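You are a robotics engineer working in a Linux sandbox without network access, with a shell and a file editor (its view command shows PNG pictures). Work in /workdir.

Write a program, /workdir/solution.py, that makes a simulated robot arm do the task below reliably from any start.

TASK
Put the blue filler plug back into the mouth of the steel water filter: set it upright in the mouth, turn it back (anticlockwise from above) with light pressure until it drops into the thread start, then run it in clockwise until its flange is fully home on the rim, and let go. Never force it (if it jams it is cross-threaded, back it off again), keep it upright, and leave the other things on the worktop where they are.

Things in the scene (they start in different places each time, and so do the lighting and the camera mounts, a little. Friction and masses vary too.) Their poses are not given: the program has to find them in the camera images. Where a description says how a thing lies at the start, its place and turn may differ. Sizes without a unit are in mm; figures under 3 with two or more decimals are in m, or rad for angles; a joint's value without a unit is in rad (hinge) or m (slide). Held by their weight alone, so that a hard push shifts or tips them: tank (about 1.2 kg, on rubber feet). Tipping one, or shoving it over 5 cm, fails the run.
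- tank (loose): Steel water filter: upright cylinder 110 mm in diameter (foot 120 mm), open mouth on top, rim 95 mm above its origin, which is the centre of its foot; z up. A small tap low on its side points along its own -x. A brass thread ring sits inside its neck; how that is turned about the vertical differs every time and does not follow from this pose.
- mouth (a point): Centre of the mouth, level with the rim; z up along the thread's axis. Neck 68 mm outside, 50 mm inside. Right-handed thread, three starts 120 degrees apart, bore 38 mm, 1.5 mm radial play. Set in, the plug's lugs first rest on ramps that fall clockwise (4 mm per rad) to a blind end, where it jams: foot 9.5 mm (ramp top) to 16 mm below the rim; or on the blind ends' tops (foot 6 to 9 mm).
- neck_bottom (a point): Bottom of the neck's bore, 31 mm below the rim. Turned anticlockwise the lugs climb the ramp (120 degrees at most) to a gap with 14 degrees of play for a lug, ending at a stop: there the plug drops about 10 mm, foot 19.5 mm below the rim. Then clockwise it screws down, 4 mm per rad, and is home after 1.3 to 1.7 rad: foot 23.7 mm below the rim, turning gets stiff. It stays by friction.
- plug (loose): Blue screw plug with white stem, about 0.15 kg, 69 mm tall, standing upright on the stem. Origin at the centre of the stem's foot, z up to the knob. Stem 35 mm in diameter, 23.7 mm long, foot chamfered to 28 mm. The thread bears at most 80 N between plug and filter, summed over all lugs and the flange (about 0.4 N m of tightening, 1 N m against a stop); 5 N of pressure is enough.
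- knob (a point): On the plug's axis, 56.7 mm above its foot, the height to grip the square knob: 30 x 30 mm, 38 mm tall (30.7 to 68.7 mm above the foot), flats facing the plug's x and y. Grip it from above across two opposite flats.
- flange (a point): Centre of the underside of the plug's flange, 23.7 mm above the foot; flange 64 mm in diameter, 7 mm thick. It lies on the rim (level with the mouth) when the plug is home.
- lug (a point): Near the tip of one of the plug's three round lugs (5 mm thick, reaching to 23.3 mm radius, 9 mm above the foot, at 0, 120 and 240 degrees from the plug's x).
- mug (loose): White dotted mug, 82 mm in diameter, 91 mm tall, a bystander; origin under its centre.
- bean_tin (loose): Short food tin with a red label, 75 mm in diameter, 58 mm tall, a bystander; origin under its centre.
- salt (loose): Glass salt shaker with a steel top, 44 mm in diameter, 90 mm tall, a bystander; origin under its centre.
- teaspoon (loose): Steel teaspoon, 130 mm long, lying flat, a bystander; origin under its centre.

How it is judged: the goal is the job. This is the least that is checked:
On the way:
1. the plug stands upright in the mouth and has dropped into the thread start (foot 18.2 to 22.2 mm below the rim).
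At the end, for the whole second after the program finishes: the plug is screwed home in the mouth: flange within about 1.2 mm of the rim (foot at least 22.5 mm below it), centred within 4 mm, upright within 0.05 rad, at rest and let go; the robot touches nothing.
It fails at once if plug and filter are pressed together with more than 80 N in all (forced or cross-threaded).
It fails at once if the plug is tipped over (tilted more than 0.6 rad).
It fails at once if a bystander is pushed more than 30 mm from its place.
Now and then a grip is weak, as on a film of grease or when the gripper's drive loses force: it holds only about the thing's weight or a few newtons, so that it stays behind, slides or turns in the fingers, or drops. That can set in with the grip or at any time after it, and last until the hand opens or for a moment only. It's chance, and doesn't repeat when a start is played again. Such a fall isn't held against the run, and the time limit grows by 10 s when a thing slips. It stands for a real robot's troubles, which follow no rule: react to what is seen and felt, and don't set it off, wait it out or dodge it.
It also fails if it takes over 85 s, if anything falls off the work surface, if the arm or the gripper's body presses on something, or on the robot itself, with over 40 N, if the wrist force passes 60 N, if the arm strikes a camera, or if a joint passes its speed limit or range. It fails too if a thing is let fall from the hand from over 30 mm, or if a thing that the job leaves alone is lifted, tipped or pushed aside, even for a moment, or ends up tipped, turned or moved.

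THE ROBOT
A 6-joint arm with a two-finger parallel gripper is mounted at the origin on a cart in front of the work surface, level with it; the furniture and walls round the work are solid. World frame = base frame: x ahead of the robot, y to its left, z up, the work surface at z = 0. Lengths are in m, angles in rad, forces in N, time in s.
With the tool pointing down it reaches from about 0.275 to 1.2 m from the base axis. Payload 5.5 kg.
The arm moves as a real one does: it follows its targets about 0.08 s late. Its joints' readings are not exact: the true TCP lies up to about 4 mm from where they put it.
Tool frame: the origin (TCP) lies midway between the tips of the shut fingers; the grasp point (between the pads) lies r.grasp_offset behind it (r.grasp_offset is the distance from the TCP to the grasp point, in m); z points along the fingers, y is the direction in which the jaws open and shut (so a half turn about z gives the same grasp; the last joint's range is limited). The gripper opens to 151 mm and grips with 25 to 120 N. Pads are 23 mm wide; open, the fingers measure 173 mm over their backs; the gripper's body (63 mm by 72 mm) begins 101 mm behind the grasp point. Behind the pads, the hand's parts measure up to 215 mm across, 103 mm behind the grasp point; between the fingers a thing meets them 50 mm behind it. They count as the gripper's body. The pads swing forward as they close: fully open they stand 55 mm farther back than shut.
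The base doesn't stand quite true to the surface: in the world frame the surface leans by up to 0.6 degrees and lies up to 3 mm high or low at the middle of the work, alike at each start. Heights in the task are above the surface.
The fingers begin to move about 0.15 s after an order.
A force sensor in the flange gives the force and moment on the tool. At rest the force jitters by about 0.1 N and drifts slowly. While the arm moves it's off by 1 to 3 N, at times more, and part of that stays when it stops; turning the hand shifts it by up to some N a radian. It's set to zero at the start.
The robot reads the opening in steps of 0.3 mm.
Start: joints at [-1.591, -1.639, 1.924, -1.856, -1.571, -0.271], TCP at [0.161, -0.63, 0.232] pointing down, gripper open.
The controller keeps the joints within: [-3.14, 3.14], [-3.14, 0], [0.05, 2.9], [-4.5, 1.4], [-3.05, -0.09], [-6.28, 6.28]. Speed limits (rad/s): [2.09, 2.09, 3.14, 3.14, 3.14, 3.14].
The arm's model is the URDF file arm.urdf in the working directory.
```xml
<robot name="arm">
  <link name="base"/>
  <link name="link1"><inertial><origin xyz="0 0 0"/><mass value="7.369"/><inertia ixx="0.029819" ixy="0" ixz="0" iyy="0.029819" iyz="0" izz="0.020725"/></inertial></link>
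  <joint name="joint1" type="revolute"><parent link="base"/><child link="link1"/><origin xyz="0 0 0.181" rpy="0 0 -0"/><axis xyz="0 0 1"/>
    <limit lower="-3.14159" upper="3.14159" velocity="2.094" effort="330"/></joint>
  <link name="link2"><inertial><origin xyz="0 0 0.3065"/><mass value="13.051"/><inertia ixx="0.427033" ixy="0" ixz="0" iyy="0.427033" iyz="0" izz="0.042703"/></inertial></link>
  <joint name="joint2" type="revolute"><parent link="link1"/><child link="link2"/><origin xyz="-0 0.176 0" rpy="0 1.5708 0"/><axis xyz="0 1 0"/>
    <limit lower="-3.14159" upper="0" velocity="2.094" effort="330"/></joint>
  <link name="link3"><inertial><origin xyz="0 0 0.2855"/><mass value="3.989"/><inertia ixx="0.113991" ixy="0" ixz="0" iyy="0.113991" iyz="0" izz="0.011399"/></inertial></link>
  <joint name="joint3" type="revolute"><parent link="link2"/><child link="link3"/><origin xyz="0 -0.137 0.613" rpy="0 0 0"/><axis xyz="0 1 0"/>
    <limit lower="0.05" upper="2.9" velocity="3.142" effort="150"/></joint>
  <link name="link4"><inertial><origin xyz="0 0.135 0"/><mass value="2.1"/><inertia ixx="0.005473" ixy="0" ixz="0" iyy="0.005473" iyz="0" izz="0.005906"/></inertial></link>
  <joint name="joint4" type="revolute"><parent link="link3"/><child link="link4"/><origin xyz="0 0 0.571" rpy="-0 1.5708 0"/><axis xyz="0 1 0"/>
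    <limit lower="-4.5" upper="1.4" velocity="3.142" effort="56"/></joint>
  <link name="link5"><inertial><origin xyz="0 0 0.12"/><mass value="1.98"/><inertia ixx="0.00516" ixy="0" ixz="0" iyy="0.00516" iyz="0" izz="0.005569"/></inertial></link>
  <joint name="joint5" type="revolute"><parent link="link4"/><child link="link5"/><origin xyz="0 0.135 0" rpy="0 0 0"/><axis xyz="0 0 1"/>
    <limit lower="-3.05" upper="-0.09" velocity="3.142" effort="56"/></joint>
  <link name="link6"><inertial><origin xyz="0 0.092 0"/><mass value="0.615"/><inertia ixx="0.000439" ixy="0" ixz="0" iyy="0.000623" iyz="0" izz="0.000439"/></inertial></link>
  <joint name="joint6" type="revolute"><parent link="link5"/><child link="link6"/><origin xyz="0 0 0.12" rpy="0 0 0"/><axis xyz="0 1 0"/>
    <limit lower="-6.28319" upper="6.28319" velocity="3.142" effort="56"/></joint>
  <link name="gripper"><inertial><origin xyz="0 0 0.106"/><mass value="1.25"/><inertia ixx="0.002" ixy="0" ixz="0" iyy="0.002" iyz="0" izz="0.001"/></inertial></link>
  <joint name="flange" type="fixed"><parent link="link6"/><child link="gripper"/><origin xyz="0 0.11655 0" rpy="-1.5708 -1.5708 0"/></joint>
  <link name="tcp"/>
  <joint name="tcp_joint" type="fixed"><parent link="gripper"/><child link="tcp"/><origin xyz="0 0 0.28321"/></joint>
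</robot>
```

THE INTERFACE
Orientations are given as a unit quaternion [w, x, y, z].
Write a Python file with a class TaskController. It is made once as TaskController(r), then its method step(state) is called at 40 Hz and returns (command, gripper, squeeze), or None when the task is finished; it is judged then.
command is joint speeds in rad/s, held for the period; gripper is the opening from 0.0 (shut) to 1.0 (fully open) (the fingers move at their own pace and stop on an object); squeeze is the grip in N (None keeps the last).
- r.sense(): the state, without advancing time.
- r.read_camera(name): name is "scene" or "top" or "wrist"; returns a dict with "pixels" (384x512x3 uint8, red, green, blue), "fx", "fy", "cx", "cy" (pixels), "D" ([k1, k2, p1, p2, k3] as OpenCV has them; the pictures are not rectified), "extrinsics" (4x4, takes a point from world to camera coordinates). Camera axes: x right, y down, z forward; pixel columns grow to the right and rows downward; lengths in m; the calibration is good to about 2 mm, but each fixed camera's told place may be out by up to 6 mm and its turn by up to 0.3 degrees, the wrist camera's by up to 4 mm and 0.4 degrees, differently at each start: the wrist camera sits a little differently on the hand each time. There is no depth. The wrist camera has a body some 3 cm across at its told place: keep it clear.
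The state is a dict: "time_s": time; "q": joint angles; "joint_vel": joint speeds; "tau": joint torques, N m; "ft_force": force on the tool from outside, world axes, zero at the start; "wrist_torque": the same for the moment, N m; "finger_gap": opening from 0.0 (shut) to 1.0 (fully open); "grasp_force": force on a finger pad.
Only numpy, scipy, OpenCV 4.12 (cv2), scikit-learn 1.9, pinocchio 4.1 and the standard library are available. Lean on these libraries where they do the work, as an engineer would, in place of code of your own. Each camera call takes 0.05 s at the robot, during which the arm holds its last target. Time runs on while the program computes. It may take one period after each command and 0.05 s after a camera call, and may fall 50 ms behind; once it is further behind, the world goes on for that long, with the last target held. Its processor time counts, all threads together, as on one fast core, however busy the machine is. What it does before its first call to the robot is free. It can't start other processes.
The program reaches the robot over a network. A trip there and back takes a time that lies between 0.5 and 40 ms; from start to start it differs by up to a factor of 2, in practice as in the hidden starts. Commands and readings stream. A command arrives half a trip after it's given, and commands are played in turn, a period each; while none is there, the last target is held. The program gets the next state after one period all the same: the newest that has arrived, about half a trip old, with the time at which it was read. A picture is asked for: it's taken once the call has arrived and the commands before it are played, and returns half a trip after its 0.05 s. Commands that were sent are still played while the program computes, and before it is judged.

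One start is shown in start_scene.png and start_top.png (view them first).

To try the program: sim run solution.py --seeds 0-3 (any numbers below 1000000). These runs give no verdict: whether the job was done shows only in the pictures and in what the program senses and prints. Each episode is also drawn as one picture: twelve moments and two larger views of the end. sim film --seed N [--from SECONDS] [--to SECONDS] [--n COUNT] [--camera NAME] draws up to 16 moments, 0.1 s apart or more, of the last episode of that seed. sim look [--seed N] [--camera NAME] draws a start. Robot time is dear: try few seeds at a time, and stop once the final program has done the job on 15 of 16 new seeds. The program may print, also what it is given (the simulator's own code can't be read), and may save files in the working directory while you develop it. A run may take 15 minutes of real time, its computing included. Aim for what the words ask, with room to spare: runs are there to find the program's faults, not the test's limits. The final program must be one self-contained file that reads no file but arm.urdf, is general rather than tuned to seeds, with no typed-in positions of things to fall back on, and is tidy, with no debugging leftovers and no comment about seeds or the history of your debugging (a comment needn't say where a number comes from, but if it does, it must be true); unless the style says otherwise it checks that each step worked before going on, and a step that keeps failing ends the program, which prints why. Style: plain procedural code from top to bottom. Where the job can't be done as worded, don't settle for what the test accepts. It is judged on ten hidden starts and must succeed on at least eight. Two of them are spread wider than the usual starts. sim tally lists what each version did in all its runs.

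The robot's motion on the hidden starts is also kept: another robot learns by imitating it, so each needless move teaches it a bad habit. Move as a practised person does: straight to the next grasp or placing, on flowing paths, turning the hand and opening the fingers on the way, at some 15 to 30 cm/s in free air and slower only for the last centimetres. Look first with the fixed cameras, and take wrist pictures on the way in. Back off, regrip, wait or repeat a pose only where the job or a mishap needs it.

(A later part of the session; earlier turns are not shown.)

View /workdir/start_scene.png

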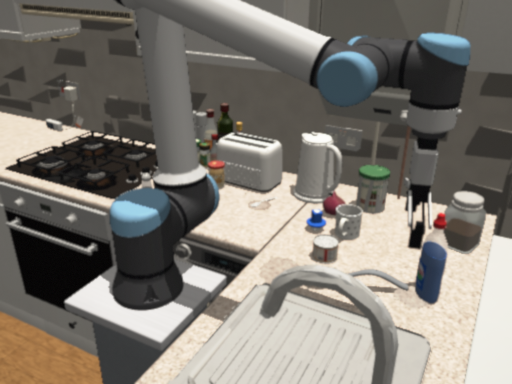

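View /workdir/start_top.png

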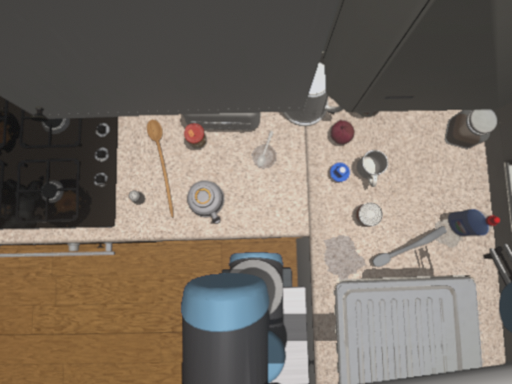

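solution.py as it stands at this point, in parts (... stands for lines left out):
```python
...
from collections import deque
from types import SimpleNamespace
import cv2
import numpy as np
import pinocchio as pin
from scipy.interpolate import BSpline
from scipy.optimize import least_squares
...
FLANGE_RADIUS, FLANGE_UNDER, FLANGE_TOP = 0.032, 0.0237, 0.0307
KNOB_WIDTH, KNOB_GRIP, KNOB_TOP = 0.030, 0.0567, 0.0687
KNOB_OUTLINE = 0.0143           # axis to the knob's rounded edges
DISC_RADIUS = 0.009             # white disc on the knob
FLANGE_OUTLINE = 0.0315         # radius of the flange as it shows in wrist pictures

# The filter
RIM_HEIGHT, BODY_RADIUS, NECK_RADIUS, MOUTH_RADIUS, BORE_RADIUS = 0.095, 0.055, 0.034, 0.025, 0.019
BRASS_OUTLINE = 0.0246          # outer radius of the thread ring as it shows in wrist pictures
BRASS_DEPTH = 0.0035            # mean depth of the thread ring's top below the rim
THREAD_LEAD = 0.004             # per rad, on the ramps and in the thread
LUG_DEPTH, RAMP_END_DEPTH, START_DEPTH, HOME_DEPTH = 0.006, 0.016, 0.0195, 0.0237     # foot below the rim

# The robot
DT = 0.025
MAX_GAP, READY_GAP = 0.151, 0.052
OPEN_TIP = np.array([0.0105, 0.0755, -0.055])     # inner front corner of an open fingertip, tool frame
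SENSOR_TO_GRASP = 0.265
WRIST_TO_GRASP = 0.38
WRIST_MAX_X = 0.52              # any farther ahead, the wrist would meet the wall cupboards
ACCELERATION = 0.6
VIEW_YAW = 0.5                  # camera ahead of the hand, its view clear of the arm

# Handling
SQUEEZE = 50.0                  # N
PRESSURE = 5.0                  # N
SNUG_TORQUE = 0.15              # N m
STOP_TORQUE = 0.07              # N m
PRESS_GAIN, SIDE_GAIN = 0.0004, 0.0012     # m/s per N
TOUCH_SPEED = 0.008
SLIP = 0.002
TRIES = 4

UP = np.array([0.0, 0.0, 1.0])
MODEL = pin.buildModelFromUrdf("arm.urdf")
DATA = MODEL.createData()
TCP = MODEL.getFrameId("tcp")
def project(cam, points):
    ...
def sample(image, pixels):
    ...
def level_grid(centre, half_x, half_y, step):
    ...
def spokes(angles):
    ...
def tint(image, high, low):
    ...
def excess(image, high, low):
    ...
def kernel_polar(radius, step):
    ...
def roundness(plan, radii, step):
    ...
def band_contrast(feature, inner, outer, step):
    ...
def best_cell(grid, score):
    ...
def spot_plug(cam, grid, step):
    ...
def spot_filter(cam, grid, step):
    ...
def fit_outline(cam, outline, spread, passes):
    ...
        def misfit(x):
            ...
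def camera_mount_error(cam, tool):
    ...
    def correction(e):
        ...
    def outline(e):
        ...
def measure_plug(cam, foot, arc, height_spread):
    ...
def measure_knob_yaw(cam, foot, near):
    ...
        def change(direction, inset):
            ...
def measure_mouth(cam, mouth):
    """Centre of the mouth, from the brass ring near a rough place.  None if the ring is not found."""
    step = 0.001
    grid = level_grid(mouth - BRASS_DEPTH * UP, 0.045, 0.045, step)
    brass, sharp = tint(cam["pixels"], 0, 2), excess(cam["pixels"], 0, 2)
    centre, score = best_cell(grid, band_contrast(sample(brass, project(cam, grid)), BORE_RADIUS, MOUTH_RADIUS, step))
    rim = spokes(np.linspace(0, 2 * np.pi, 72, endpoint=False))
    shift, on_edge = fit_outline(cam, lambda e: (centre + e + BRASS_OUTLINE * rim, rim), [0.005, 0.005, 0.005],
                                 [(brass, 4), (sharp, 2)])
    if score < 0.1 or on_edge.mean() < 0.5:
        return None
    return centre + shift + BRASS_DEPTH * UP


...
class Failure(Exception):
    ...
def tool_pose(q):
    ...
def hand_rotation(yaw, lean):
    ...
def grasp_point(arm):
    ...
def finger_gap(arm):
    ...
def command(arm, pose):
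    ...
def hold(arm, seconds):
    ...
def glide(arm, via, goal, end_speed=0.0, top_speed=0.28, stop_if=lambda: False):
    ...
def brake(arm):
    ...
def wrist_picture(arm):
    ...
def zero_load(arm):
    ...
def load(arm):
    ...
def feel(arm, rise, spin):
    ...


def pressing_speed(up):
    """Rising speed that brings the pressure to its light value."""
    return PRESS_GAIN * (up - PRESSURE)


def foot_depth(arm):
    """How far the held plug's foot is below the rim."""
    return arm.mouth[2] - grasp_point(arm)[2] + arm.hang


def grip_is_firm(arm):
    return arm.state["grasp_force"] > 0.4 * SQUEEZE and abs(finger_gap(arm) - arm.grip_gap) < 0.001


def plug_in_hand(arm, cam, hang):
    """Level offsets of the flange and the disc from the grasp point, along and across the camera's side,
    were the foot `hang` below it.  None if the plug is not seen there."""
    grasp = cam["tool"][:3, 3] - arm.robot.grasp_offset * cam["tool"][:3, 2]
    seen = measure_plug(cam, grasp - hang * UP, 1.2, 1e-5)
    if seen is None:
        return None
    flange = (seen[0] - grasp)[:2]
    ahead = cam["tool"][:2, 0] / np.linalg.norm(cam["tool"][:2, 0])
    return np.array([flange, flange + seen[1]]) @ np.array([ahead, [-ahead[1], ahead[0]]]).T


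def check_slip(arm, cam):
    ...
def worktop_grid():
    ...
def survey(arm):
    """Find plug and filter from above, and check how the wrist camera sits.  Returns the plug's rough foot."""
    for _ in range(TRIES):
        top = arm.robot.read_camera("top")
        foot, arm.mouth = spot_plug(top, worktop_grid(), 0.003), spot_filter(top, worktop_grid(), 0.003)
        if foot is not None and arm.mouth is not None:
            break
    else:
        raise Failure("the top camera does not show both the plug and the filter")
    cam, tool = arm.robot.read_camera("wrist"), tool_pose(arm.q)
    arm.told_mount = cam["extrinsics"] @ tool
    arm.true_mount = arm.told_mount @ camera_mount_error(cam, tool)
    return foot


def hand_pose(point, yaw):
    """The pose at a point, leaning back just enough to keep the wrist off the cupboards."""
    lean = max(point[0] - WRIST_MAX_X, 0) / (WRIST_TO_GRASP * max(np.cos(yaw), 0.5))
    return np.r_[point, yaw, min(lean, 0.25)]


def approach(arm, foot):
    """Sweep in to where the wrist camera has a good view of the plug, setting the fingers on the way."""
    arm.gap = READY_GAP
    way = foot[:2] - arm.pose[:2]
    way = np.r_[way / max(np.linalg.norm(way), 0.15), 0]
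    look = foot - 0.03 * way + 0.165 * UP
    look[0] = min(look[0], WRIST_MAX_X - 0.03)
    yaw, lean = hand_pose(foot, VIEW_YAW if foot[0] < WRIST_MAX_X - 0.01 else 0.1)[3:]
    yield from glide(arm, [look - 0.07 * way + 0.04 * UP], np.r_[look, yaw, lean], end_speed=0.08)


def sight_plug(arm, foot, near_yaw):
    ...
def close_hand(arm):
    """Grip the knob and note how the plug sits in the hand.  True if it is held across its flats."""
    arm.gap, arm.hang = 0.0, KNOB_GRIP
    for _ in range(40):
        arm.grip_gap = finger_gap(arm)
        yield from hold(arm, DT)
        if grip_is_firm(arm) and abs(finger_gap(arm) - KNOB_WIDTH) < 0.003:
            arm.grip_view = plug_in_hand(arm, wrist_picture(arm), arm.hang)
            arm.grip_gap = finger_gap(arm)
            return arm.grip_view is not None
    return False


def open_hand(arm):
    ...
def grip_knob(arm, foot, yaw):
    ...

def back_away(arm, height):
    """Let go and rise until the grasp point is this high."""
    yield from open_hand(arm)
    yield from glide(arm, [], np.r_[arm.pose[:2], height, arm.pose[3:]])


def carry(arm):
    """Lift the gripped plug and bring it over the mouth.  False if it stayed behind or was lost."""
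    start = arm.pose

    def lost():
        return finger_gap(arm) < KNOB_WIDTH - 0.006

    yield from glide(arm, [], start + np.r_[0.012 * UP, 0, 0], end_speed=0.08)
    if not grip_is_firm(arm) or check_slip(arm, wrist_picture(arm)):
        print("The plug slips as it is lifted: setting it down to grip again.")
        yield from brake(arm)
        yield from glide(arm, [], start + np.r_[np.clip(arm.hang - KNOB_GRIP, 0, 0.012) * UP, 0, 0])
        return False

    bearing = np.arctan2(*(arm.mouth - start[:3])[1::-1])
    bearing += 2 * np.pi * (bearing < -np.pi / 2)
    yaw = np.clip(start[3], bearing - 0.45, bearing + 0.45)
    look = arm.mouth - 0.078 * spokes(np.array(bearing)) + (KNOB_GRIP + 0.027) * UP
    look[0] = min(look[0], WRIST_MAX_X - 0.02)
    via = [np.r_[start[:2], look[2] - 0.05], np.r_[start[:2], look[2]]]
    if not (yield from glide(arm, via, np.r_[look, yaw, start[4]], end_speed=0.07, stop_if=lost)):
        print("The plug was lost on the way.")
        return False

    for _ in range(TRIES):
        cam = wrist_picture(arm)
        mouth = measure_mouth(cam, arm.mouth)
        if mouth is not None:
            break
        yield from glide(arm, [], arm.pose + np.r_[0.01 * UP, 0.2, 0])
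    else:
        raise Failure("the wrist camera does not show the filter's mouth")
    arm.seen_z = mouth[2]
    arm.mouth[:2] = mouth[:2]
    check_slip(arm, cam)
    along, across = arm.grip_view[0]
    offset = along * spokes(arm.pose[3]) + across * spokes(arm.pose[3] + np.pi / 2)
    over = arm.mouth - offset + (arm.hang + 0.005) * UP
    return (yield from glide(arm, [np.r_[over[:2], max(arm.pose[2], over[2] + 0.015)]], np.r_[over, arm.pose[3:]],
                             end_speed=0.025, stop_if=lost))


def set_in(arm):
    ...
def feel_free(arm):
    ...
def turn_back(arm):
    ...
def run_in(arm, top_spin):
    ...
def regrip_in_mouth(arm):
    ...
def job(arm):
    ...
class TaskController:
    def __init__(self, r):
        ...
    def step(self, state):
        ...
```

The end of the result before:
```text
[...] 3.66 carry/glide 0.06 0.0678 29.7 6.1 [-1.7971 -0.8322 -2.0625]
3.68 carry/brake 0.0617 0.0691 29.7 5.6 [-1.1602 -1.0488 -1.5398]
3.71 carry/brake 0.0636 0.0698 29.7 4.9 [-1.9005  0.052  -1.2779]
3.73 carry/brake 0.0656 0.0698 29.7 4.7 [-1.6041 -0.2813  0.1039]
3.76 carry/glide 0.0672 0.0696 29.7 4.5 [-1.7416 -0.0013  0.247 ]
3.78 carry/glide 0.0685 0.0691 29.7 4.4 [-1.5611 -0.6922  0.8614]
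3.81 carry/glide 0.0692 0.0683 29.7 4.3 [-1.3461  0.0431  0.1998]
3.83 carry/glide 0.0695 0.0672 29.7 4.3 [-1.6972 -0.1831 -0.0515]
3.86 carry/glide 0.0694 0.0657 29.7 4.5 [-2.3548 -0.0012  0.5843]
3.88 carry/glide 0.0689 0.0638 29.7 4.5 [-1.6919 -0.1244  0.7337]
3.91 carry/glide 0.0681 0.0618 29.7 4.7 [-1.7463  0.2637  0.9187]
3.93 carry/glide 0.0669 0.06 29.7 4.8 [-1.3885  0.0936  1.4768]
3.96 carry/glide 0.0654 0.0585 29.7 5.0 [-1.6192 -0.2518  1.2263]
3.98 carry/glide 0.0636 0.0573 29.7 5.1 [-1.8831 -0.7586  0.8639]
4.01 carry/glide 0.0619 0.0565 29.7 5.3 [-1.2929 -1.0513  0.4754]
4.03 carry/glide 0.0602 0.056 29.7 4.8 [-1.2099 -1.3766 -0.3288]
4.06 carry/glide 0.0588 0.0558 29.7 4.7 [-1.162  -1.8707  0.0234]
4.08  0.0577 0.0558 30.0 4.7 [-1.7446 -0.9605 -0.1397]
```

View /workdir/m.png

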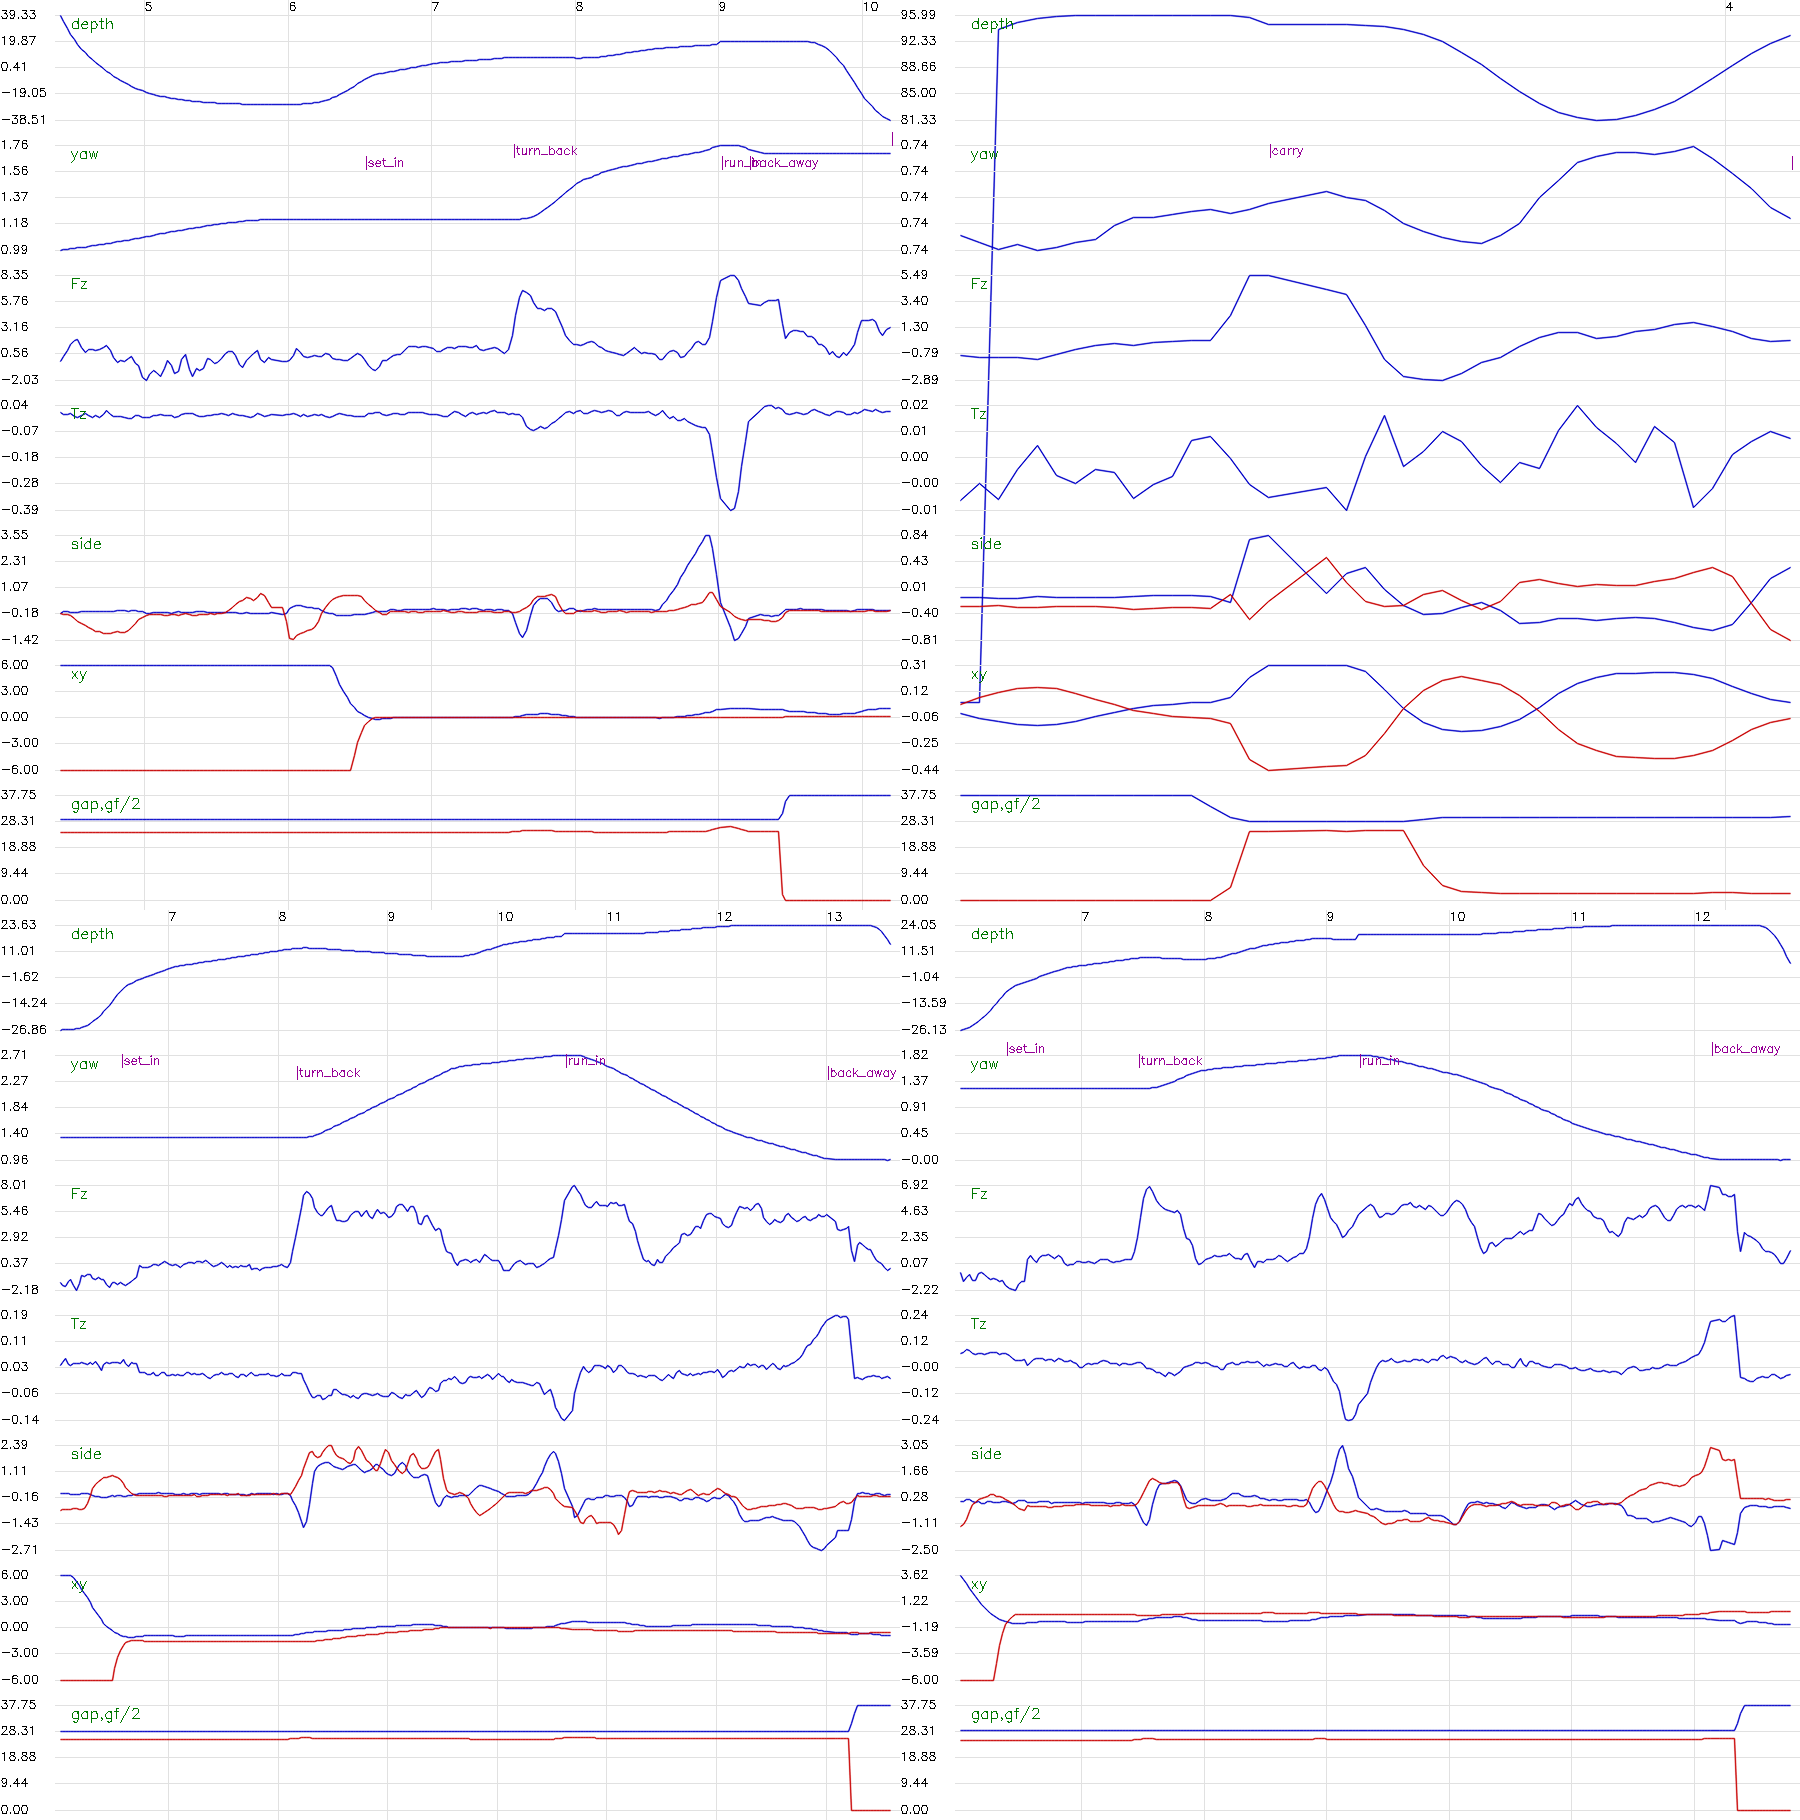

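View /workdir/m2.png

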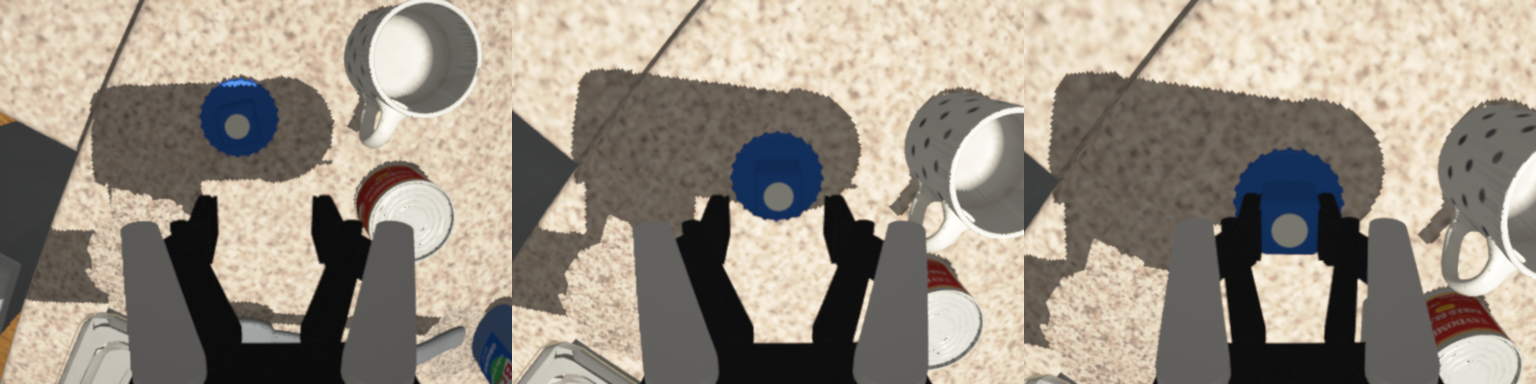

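```bash
cd /workdir; python3 - <<'E'
s=open('solution.py').read()
def rep(a,b):
    global s
    assert s.count(a)==1,a
    s=s.replace(a,b)
rep("SNUG_TORQUE = 0.15 ","SNUG_TORQUE = 0.12 ")
rep("PRESS_GAIN, SIDE","RAMP_DRAG = 0.012               # N m of twist per N of pressure while the lugs climb a ramp\nTWIST_DRIFT = 0.1               # N m per rad: the most the sensor's zero shifts as the hand turns\nPRESS_GAIN, SIDE")
rep("BRASS_OUTLINE = 0.0246 ","RIM_ALLOWANCE = 0.0015          # the rim is felt this much higher than the plug's foot and RIM_HEIGHT put it\nBRASS_OUTLINE = 0.0246 ")
rep('''def foot_depth(arm):''','''def follow_drift(arm, twist):
    """Take an unexplained twist into the sensor's zero, no faster than turning can shift it."""
    most = TWIST_DRIFT * abs(arm.velocity[3]) * DT
    arm.zero[5] += np.clip(twist, -most, most)


def foot_depth(arm):''')
rep('''        arm.grip_gap = finger_gap(arm)
        yield from hold(arm, DT)
''','''        arm.grip_gap = finger_gap(arm)
        if arm.grip_gap > KNOB_WIDTH + 0.012:
            zero_load(arm)
        yield from hold(arm, DT)
''')
rep('''[], np.r_[arm.pose[:2], height, arm.pose[3:]])''','''[], np.r_[arm.pose[:2], max(height, arm.pose[2]), arm.pose[3:]])''')
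rep('''    """Centre of the mouth, from the brass ring near a rough place.  None if the ring is not found."""''','''    """Level position of the mouth, from the brass ring near a rough place.  None if the ring is not found."""''')
rep("return centre + shift + BRASS_DEPTH * UP","return (centre + shift)[:2]")
a=s.index("def carry(arm)");b=s.index("class TaskController")
s=s[:a]+'''def set_down(arm, start):
    """Put the plug back where it was gripped, however far it has slid in the fingers."""
    yield from brake(arm)
    check_slip(arm, wrist_picture(arm))
    touch = start + np.r_[(arm.hang - KNOB_GRIP) * UP, 0, 0]
    if arm.pose[2] > touch[2] + 0.006:
        yield from glide(arm, [], touch + np.r_[0.005 * UP, 0, 0], top_speed=0.1, stop_if=lambda: load(arm)[1] > 4)
    while arm.pose[2] > touch[2] and load(arm)[1] < 1.5:
        yield from feel(arm, -TOUCH_SPEED, 0)


def carry(arm):
    """Lift the gripped plug and bring it over the mouth.  False if it was set down again or lost."""
    start = arm.pose

    def lost():
        return finger_gap(arm) < KNOB_WIDTH - 0.006

    def weak_near_start():
        return not grip_is_firm(arm) and np.linalg.norm(arm.pose[:3] - start[:3]) < 0.05

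    bearing = np.arctan2(*(arm.mouth - start[:3])[1::-1])
    bearing += 2 * np.pi * (bearing < -np.pi / 2)
    look = arm.mouth - 0.078 * spokes(bearing) + (KNOB_GRIP + 0.027) * UP
    look[0] = min(look[0], WRIST_MAX_X - 0.02)
    look = np.r_[look, np.clip(start[3], bearing - 0.45, bearing + 0.45), start[4]]
    via = [np.r_[start[:2], look[2] - 0.05], np.r_[start[:2], look[2]]]
    lifted = ((yield from glide(arm, [], start + np.r_[0.012 * UP, 0, 0], end_speed=0.08, stop_if=weak_near_start))
              and not check_slip(arm, wrist_picture(arm))
              and (yield from glide(arm, via, look, end_speed=0.07, stop_if=lambda: lost() or weak_near_start())))
    if not lifted:
        print("The plug slipped in the fingers on its way up.")
        if not lost():
            yield from set_down(arm, start)
        return False

    for _ in range(TRIES):
        cam = wrist_picture(arm)
        mouth = measure_mouth(cam, arm.mouth)
        if mouth is not None:
            break
        yield from glide(arm, [], arm.pose + np.r_[0.01 * UP, 0.2, 0])
    else:
        yield from glide(arm, via[::-1], start + np.r_[0.03 * UP, 0, 0])
        yield from set_down(arm, start)
        yield from back_away(arm, start[2] + 0.06)
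        raise Failure("the wrist camera does not show the filter's mouth")
    arm.mouth[:2] = mouth
    check_slip(arm, cam)
    along, across = arm.grip_view[0]
    over = arm.mouth - along * spokes(arm.pose[3]) - across * spokes(arm.pose[3] + np.pi / 2) + (arm.hang + 0.005) * UP
    via = [np.r_[over[:2], max(arm.pose[2], over[2] + 0.015)]]
    if (yield from glide(arm, via, np.r_[over, arm.pose[3:]], end_speed=0.025, stop_if=lost)):
        return True
    print("The plug slipped out of the fingers near the mouth.")
    return False


def search_from_above(arm, aside):
    """Take the arm out of the top camera's view and find the plug again."""
    yield from glide(arm, [np.r_[arm.pose[:2], aside[2]]], aside)
    foot = spot_plug(arm.robot.read_camera("top"), worktop_grid(), 0.003)
    if foot is None:
        raise Failure("the plug is nowhere to be seen")
    return foot


def fetch_plug(arm, foot):
    """Pick the plug up and bring it over the mouth, picking it up again if it slips."""
    aside = arm.pose + np.r_[0.03 * UP, 0, 0]
    yield from approach(arm, foot)
    misses = 0
    for _ in range(TRIES + 1):
        seen = sight_plug(arm, foot, VIEW_YAW if foot[0] < WRIST_MAX_X - 0.01 else 0.1)
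        if seen is None:
            misses += 1
            if misses == 2:
                raise Failure("the plug is not standing upright on the worktop")
            foot = yield from search_from_above(arm, aside)
            yield from approach(arm, foot)
            continue
        if (yield from grip_knob(arm, *seen)):
            arm.mouth[2] = arm.pose[2] - KNOB_GRIP + RIM_HEIGHT + RIM_ALLOWANCE
            if (yield from carry(arm)):
                return
        else:
            print("The knob is not held firmly across its flats.")
        foot = np.r_[arm.pose[:2], 0.0]
        yield from back_away(arm, 0.115)
    raise Failure("the plug cannot be picked up")


def set_in(arm):
    """Lower the plug into the mouth until its lugs bear, lifting it clear if the foot catches on the rim."""
    for _ in range(TRIES):
        for _ in range(7):
            yield from command(arm, arm.pose - np.r_[0.02 * DT * UP, 0, 0])
        zero_load(arm)
        caught = 0
        while caught < 60:
            up, depth = load(arm)[1], foot_depth(arm)
            if up > 2 and depth > LUG_DEPTH - 0.002 or depth > HOME_DEPTH:
                return
            caught += up > 2
            speed = 0.02 if depth < LUG_DEPTH - 0.004 else TOUCH_SPEED
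            yield from feel(arm, pressing_speed(up) if up > 2 else -speed, 0)
        check_slip(arm, wrist_picture(arm))
        if foot_depth(arm) > LUG_DEPTH - 0.002:
            return
        print("The plug's foot is caught on the rim: looking again.")
        look = arm.pose + np.r_[0.03 * UP - 0.07 * spokes(arm.pose[3]), 0, 0]
        yield from glide(arm, [arm.pose[:3] + 0.03 * UP], look)
        yield from aim_at_mouth(arm)
    raise Failure("the plug does not go into the mouth")


def turn_back(arm):
    """Turn anticlockwise under light pressure until the plug has dropped and stands at the stop.

    A fall off a blind end's top is told from the thread start by the ramp that follows in place of a stop.
    """
    end_yaw = arm.pose[3] + 3.0
    at_stop, unloaded, seated = False, 0, 0
    for _ in range(round(10 / DT)):
        (_, up, twist), depth = load(arm), foot_depth(arm)
        if not grip_is_firm(arm) or arm.pose[3] > end_yaw or depth > HOME_DEPTH + 0.001:
            break
        resistance = -twist - RAMP_DRAG * max(up, 0)
        follow_drift(arm, -resistance)
        low = depth > RAMP_END_DEPTH + 0.001
        at_stop = resistance > STOP_TORQUE or at_stop and (low or resistance > 0 or unloaded > 0)
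        unloaded = unloaded + 1 if up < 2 else 0
        seated = seated + 1 if at_stop and low and up > 3.5 and resistance < STOP_TORQUE else 0
        if seated >= 2:
            return True
        if at_stop:
            spin = -0.2 if resistance > STOP_TORQUE else 0.0
        else:
            spin = np.interp(up, [1.0, 3.0], [0.2, 0.25 if low else 0.9])
        if unloaded > 2:
            rise = -min(0.002 * unloaded, 0.016 if depth < RAMP_END_DEPTH - 0.001 else TOUCH_SPEED)
        else:
            rise = pressing_speed(up) + THREAD_LEAD * max(arm.velocity[3], 0) * (not unloaded and not low)
        yield from feel(arm, rise, spin)
    return False


def run_in(arm, top_spin):
    """Turn clockwise, following the thread down, until it gets stiff.  False if it never does."""
    end_yaw = arm.pose[3] - 2.4
    while grip_is_firm(arm) and arm.pose[3] > end_yaw:
        (_, up, twist), depth = load(arm), foot_depth(arm)
        if twist > SNUG_TORQUE:
            yield from hold(arm, DT)
            return True
        running = depth < HOME_DEPTH - 0.0005
        if running and twist > -0.05:
            follow_drift(arm, twist)
        spin = min(np.interp(depth, [HOME_DEPTH - 0.0012, HOME_DEPTH - 0.0002], [top_spin, 0.35]),
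                   np.interp(twist, [0.04, SNUG_TORQUE], [top_spin, 0.12]))
        descent = THREAD_LEAD * arm.velocity[3] * (running and depth > START_DEPTH + 0.0001)
        yield from feel(arm, pressing_speed(up) + descent, -spin)
    return False


def ease_round(arm, angle):
    """Turn the plug a little way under light pressure, to free it; stops if that gets stiff."""
    for _ in range(round(abs(angle) / (0.3 * DT))):
        _, up, twist = load(arm)
        if -np.sign(angle) * twist > 2 * SNUG_TORQUE:
            break
        yield from feel(arm, pressing_speed(up), np.sign(angle) * 0.3)


def regrip_in_mouth(arm):
    """Leave the plug standing in the mouth, look at it and take a fresh grip."""
    foot = arm.mouth - np.clip(foot_depth(arm), LUG_DEPTH, HOME_DEPTH) * UP
    for _ in range(TRIES):
        yield from back_away(arm, foot[2] + 0.105)
        seen = sight_plug(arm, foot, np.clip(arm.pose[3], 0.5, 2.0))
        if seen is not None and (yield from grip_knob(arm, *seen)):
            return
        yield from back_away(arm, foot[2] + 0.105)
        yield from glide(arm, [], arm.pose + np.r_[0.005 * UP, 0.3, 0])
    raise Failure("the plug cannot be gripped again in the mouth")


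def screw_home(arm):
    """Find the thread start and run the plug home, backing off from jams and mending slips."""
    in_thread, top_spin, rough_rim = False, 1.0, arm.mouth[2]
    for _ in range(2 * TRIES):
        if not in_thread:
            dropped = yield from turn_back(arm)
            slipped = check_slip(arm, wrist_picture(arm)) or not grip_is_firm(arm)
            in_thread = dropped and abs(foot_depth(arm) - START_DEPTH) < 0.0025
            if in_thread:
                arm.mouth[2] += START_DEPTH - foot_depth(arm)
            elif not slipped:
                print("The plug has not dropped into the thread start: trying again.")
                yield from ease_round(arm, 0.4 if foot_depth(arm) > START_DEPTH else -0.4)
        else:
            stiff = yield from run_in(arm, top_spin)
            slipped = check_slip(arm, wrist_picture(arm)) or not grip_is_firm(arm)
            if stiff and foot_depth(arm) > HOME_DEPTH - 0.0012:
                return
            if not slipped:
                print("The plug does not run home: backing it off.")
                in_thread, top_spin, arm.mouth[2] = False, 0.5, rough_rim
                yield from ease_round(arm, 0.4)
        if slipped:
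            print("The plug slipped in the fingers: taking a fresh grip.")
            top_spin = 0.6
            yield from regrip_in_mouth(arm)
    yield from back_away(arm, arm.pose[2] + 0.06)
    raise Failure("the plug cannot be screwed home")


def job(arm):
    foot = survey(arm)
    yield from fetch_plug(arm, foot)
    yield from set_in(arm)
    if arm.mouth[0] + WRIST_TO_GRASP * arm.pose[4] > WRIST_MAX_X and arm.pose[4] > 0.02:
        yield from regrip_in_mouth(arm)     # turning with this lean would swing the wrist into the cupboards
    yield from screw_home(arm)
    yield from back_away(arm, arm.pose[2] + 0.06)
    print("The plug is home.")


'''+s[b:]
# split the aiming out of carry
a=s.index("    for _ in range(TRIES):\n        cam = wrist_picture(arm)\n        mouth = measure_mouth");b=s.index("def search_from_above")
s=s[:a]+'''    return (yield from aim_at_mouth(arm))


'''+s[b:]
rep("def carry(arm):",'''def aim_at_mouth(arm):
    """Measure the mouth from beside it and bring the plug's foot just over it.  False if the plug is lost."""
    for _ in range(TRIES):
        cam = wrist_picture(arm)
        mouth = measure_mouth(cam, arm.mouth)
        if mouth is not None:
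            break
        yield from glide(arm, [], arm.pose + np.r_[0.01 * UP, 0.2, 0])
    else:
        raise Failure("the wrist camera does not show the filter's mouth")
    arm.mouth[:2] = mouth
    check_slip(arm, cam)
    along, across = arm.grip_view[0]
    over = arm.mouth - along * spokes(arm.pose[3]) - across * spokes(arm.pose[3] + np.pi / 2) + (arm.hang + 0.005) * UP
    via = [np.r_[over[:2], max(arm.pose[2], over[2] + 0.015)]]
    return (yield from glide(arm, via, np.r_[over, arm.pose[3:]], end_speed=0.025, stop_if=lambda: hand_is_empty(arm)))


def carry(arm):''')
rep('''    def lost():
        return finger_gap(arm) < KNOB_WIDTH - 0.006

    def weak_near_start():
        return not grip_is_firm(arm) and np.linalg.norm(arm.pose[:3] - start[:3]) < 0.05
''','''    def trouble():
        """A weak grip is mended on the worktop while that is close, and otherwise in the mouth."""
        return hand_is_empty(arm) or not grip_is_firm(arm) and np.linalg.norm(arm.pose[:3] - start[:3]) < 0.05
''')
rep("stop_if=weak_near_start","stop_if=trouble");rep("stop_if=lambda: lost() or weak_near_start()","stop_if=trouble");rep("if not lost():","if not hand_is_empty(arm):")
rep("def plug_in_hand(",'''def hand_is_empty(arm):
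    return finger_gap(arm) < KNOB_WIDTH - 0.006


def plug_in_hand(''')
rep('''    yaw, lean = hand_pose(foot, VIEW_YAW if foot[0] < WRIST_MAX_X - 0.01 else 0.1)[3:]''','''    yaw, lean = hand_pose(foot, easy_yaw(foot))[3:]''')
rep("foot, VIEW_YAW if foot[0] < WRIST_MAX_X - 0.01 else 0.1)","foot, easy_yaw(foot))")
rep("def approach(",'''def easy_yaw(foot):
    """A handy yaw for the grip: half way round to the filter, or straight ahead where the hand must lean."""
    return 0.5 if foot[0] < WRIST_MAX_X - 0.01 else 0.1


def approach(''')
rep("VIEW_YAW = 0.5                  # camera ahead of the hand, its view clear of the arm\n","")
open('solution.py','w').write(s)
E
cat >> logw.py <<'E'
_tb0,_ri0=turn_back,run_in
def turn_back(arm):
    y=arm.pose[3];d=foot_depth(arm);r=yield from _tb0(arm);print(' back %s t=%.1f depth %.1f->%.1f turn %.2f lean %.2f'%(r,arm.state['time_s'],d*1e3,foot_depth(arm)*1e3,arm.pose[3]-y,arm.pose[4]),arm.mouth);return r
def run_in(arm,s):
    y=arm.pose[3];d=foot_depth(arm);r=yield from _ri0(arm,s);print(' in %s t=%.1f depth %.1f->%.1f turn %.2f hang %.1f'%(r,arm.state['time_s'],d*1e3,foot_depth(arm)*1e3,y-arm.pose[3],arm.hang*1e3));return r
_ba0=back_away
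def back_away(arm,h):
    t=load(arm)[2];yield from hold(arm,0);g=_ba0(arm,h);m=t
    for c in g: m=max(m,load(arm)[2]);yield c
    print(' release twist %.2f after %.2f'%(m,load(arm)[2]))
E
cat solution.py logw.py > dev.py; sim run dev.py --seeds 2-3;  sim run dev.py --seeds 137-137; sim run dev.py --seeds 151-151
```

```text
seed 2: ran (14.39 s)
  peaks (forces smoothed over 0.04 s; joint_speed as a share of its limit): {'wrist_N': 9.44, 'joint_speed': 0.39}
  printed:
     back True t=9.5 depth 9.4->18.8 turn 0.51 lean 0.00 [0.4209 0.1549 0.0952]
     in True t=12.1 depth 19.5->23.6 turn 1.73 hang 56.7
     release twist 0.15 after 0.00
    The plug is home.
    d/r_44034.pkl
seed 3: ran (14.87 s)
  peaks (forces smoothed over 0.04 s; joint_speed as a share of its limit): {'wrist_N': 7.78, 'joint_speed': 0.37}
  printed:
     back True t=9.9 depth 11.0->19.4 turn 0.75 lean 0.00 [0.4713 0.1282 0.0956]
     in True t=12.6 depth 19.5->23.7 turn 1.74 hang 56.7
     release twist 0.14 after -0.01
    The plug is home.
    d/r_19851.pkl
seed 2 drawn, picture: /workdir/pics/film_22_2.png
seed 3 drawn, picture: /workdir/pics/film_22_3.png
2 run
seed 137: stopped at 4.97 s: the arm or the gripper's body pressed on something with over 40 N (arm wrist2 on boiler_c1) (4.97 s)
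  peaks (forces smoothed over 0.04 s; joint_speed as a share of its limit): {'wrist_N': 9.18, 'joint_speed': 0.47}
seed 137 drawn, picture: /workdir/pics/film_23_137.png
1 run
seed 151: ran (15.53 s)
  peaks (forces smoothed over 0.04 s; joint_speed as a share of its limit): {'wrist_N': 6.96, 'joint_speed': 0.31}
  printed:
     back True t=10.6 depth 12.7->18.8 turn 1.31 lean 0.04 [ 0.4554 -0.0045  0.0933]
     in True t=13.3 depth 19.5->23.7 turn 1.70 hang 57.0
     release twist 0.14 after -0.00
    The plug is home.
    d/r_50700.pkl
seed 151 drawn, picture: /workdir/pics/film_24_151.png
1 run
```

View /workdir/pics/film_23_137.png

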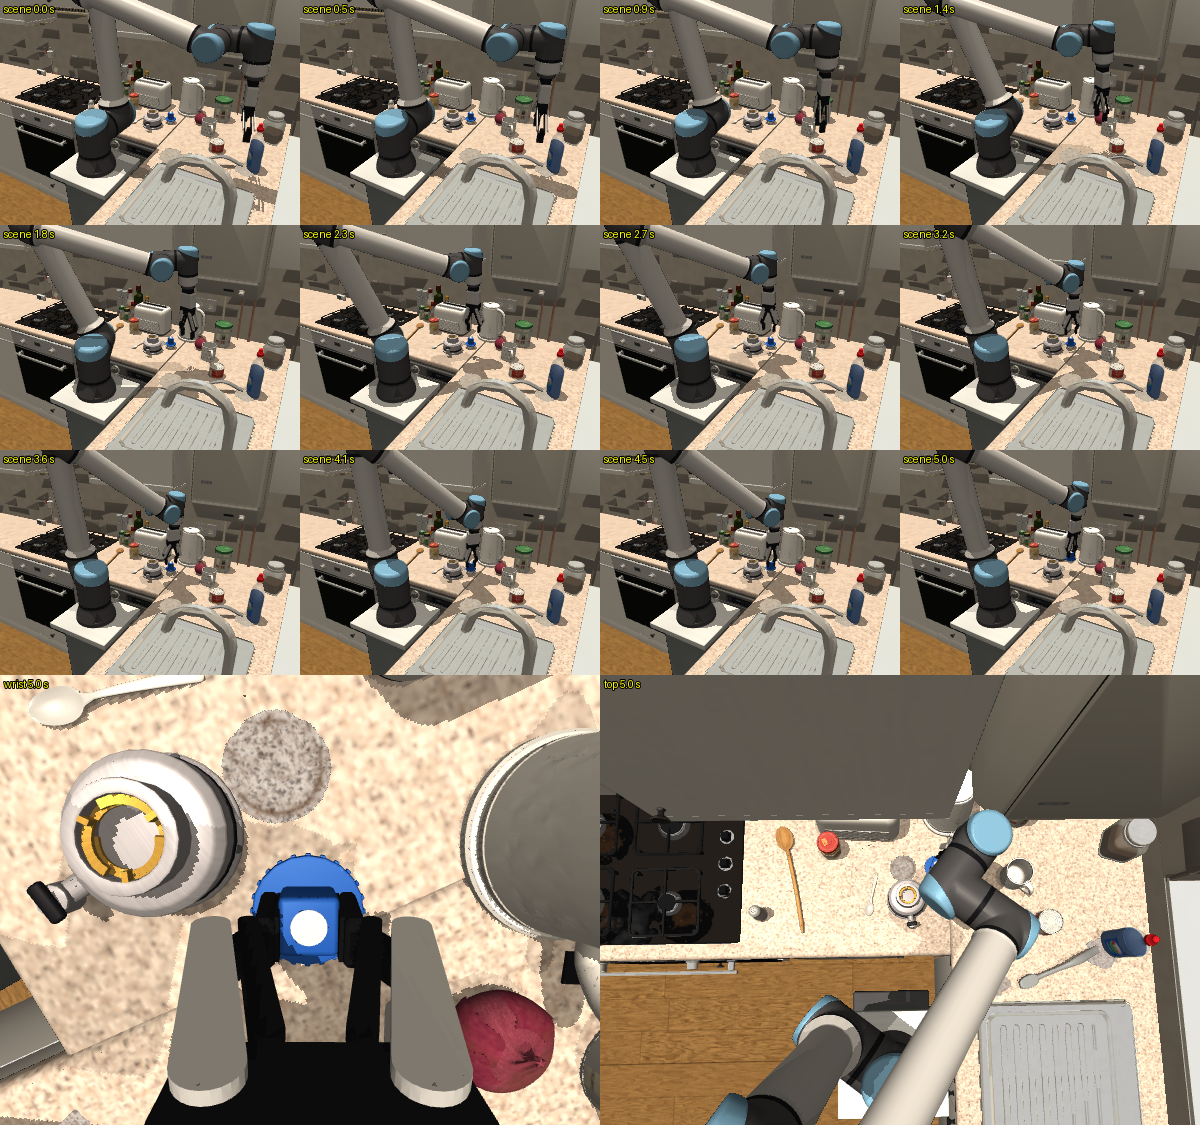

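```bash
cd /workdir; python3 - <<'E'
s=open('solution.py').read()
def rep(a,b):
    global s
    assert s.count(a)==1,a
    s=s.replace(a,b)
rep("WRIST_MAX_X = 0.52 ","WRIST_MAX_X = 0.515")
rep("look[0] = min(look[0], WRIST_MAX_X - 0.03)","look[0] = min(look[0], WRIST_MAX_X - 0.025)")
rep("foot[0] < WRIST_MAX_X - 0.01 else","foot[0] < WRIST_MAX_X - 0.005 else")
a=s.index("    bearing = np.arctan2(*(arm.mouth");b=s.index("    return (yield from aim_at_mouth(arm))")
s=s[:a]+'''    bearing = np.arctan2(*(arm.mouth - start[:3])[1::-1])
    bearing += 2 * np.pi * (bearing < -np.pi / 2)
    yaw, lean = np.clip(start[3], bearing - 0.45, bearing + 0.45), start[4]
    look = arm.mouth - 0.078 * spokes(bearing) + (KNOB_GRIP + 0.027) * UP
    look[0] = min(look[0], WRIST_MAX_X - 0.01 + WRIST_TO_GRASP * lean * min(np.cos(yaw), 0))
    via = [np.r_[start[:2], look[2] - 0.05], np.r_[start[:2], look[2]]]

    held = yield from glide(arm, [], start + np.r_[0.012 * UP, 0, 0], end_speed=0.08, stop_if=trouble)
    held = held and not check_slip(arm, wrist_picture(arm))
    if held and lean > 0.01:        # a leaning hand may turn only once it is back from the cupboards
        clear = np.r_[WRIST_MAX_X - 0.005, (2 * start[1] + look[1]) / 3, look[2], start[3:]]
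        held, via = (yield from glide(arm, via, clear, end_speed=0.05, stop_if=trouble)), []
    held = held and (yield from glide(arm, via, np.r_[look, yaw, lean], end_speed=0.07, stop_if=trouble))
    if not held:
        print("The plug slipped in the fingers on its way up.")
        if not hand_is_empty(arm):
            yield from set_down(arm, start)
        return False
'''+s[b:]
open('solution.py','w').write(s)
E
cat > inj.py <<'E'

_TC2=TaskController
class TaskController(_TC2):
    def step(s,st):
        s.n=getattr(s,'n',{});s.on=getattr(s,'on',None);s.done=getattr(s,'done',set())
        if s.on=='force': st=dict(st,grasp_force=4.)
        out=super().step(st)
        if out is None: return out
        ph=s.log[-1]['phase']
        for k,(name,n,mode) in enumerate(PLAN):
            if k not in s.done and s.on is None and name in ph and all(j in s.done for j in range(k)):
                s.n[k]=s.n.get(k,0)+1
                if s.n[k]>=n:
                    s.done.add(k);print('INJECT',name,mode,st['time_s'])
                    if mode=='aim': s.arm.pose=s.arm.pose+[.008,0,0,0,0]
                    elif mode=='rim': s.arm.mouth[2]+=.003
                    else: s.on=mode
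        if out[1]>.3: s.on=None
        if s.on=='loose': return out[0],.0302/.151,out[2]
        if s.on=='shut': return out[0],.033/.151 if s.arm.pose[2]<.095 else 0,out[2]
        return out
E
mk(){ (cat solution.py logw.py inj.py; echo "PLAN=$1") > $2; }
cat solution.py logw.py > dev.py; sim run dev.py --seeds 137-137; sim run dev.py --seeds 202-202
mk "[('carry',12,'force'),('turn_back',10,'force'),('run_in',35,'loose')]" i1.py; sim run i1.py --seeds 6-6
mk "[('carry',1,'loose'),('set_in',1,'aim'),('turn_back',8,'loose')]" i2.py; sim run i2.py --seeds 7-7
```

```text
seed 137: ran (17.53 s)
  peaks (forces smoothed over 0.04 s; joint_speed as a share of its limit): {'wrist_N': 7.81, 'joint_speed': 0.49}
  printed:
     release twist 0.01 after -0.01
     back True t=12.9 depth 20.7->20.8 turn 0.12 lean 0.00 [ 0.48   -0.0522  0.0938]
     in True t=15.3 depth 19.5->23.5 turn 1.69 hang 56.7
     release twist 0.13 after 0.02
    The plug is home.
    d/r_70606.pkl
seed 137 drawn, picture: /workdir/pics/film_25_137.png
1 run
seed 202: ran (16.61 s)
  peaks (forces smoothed over 0.04 s; joint_speed as a share of its limit): {'wrist_N': 6.02, 'joint_speed': 0.58}
  printed:
     back True t=11.5 depth 19.2->19.3 turn 0.16 lean 0.14 [ 0.4603 -0.0075  0.0935]
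     in True t=14.3 depth 19.5->23.9 turn 1.76 hang 56.8
     release twist 0.18 after -0.01
    The plug is home.
    d/r_9295.pkl
seed 202 drawn, picture: /workdir/pics/film_26_202.png
1 run
seed 6: ran (23.92 s)
  peaks (forces smoothed over 0.04 s; joint_speed as a share of its limit): {'wrist_N': 10.95, 'joint_speed': 0.3}
  printed:
    INJECT carry force 4.0833
    The plug slipped in the fingers on its way up.
     release twist 0.01 after -0.00
    INJECT turn_back force 11.7333
     back False t=11.8 depth 11.2->11.0 turn 0.15 lean 0.00 [0.4364 0.077  0.0944]
    The plug slipped in the fingers: taking a fresh grip.
     release twist 0.00 after -0.03
     back True t=16.0 depth 11.5->20.1 turn 0.70 lean 0.00 [0.4364 0.077  0.0944]
    INJECT run_in loose 16.8667
     in False t=17.0 depth 19.5->20.1 turn 0.58 hang 56.9
    The plug slipped in the fingers: taking a fresh grip.
     release twist 0.01 after -0.00
     in True t=21.6 depth 20.7->23.8 turn 1.06 hang 56.7
     release twist 0.16 after 0.05
    The plug is home.
    d/r_59348.pkl
seed 6 drawn, picture: /workdir/pics/film_27_6.png
1 run
seed 7: ran (26.17 s)
  peaks (forces smoothed over 0.04 s; joint_speed as a share of its limit): {'wrist_N': 9.56, 'joint_speed': 0.33}
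  printed:
    INJECT carry loose 3.4583
    The plug slipped in the fingers on its way up.
     release twist 0.01 after -0.00
    INJECT set_in aim 9.2833
    The plug's foot is caught on the rim: looking again.
    INJECT turn_back loose 14.6917
     back False t=14.9 depth 13.7->13.3 turn 0.24 lean 0.00 [0.4198 0.0313 0.0946]
    The plug slipped in the fingers: taking a fresh grip.
     release twist 0.00 after -0.01
     back True t=19.8 depth 14.1->20.5 turn 1.31 lean 0.00 [0.4198 0.0313 0.0946]
     in True t=23.9 depth 19.5->25.5 turn 1.75 hang 55.2
     release twist 0.17 after -0.01
    The plug is home.
    d/r_31092.pkl
seed 7 drawn, picture: /workdir/pics/film_28_7.png
1 run
```

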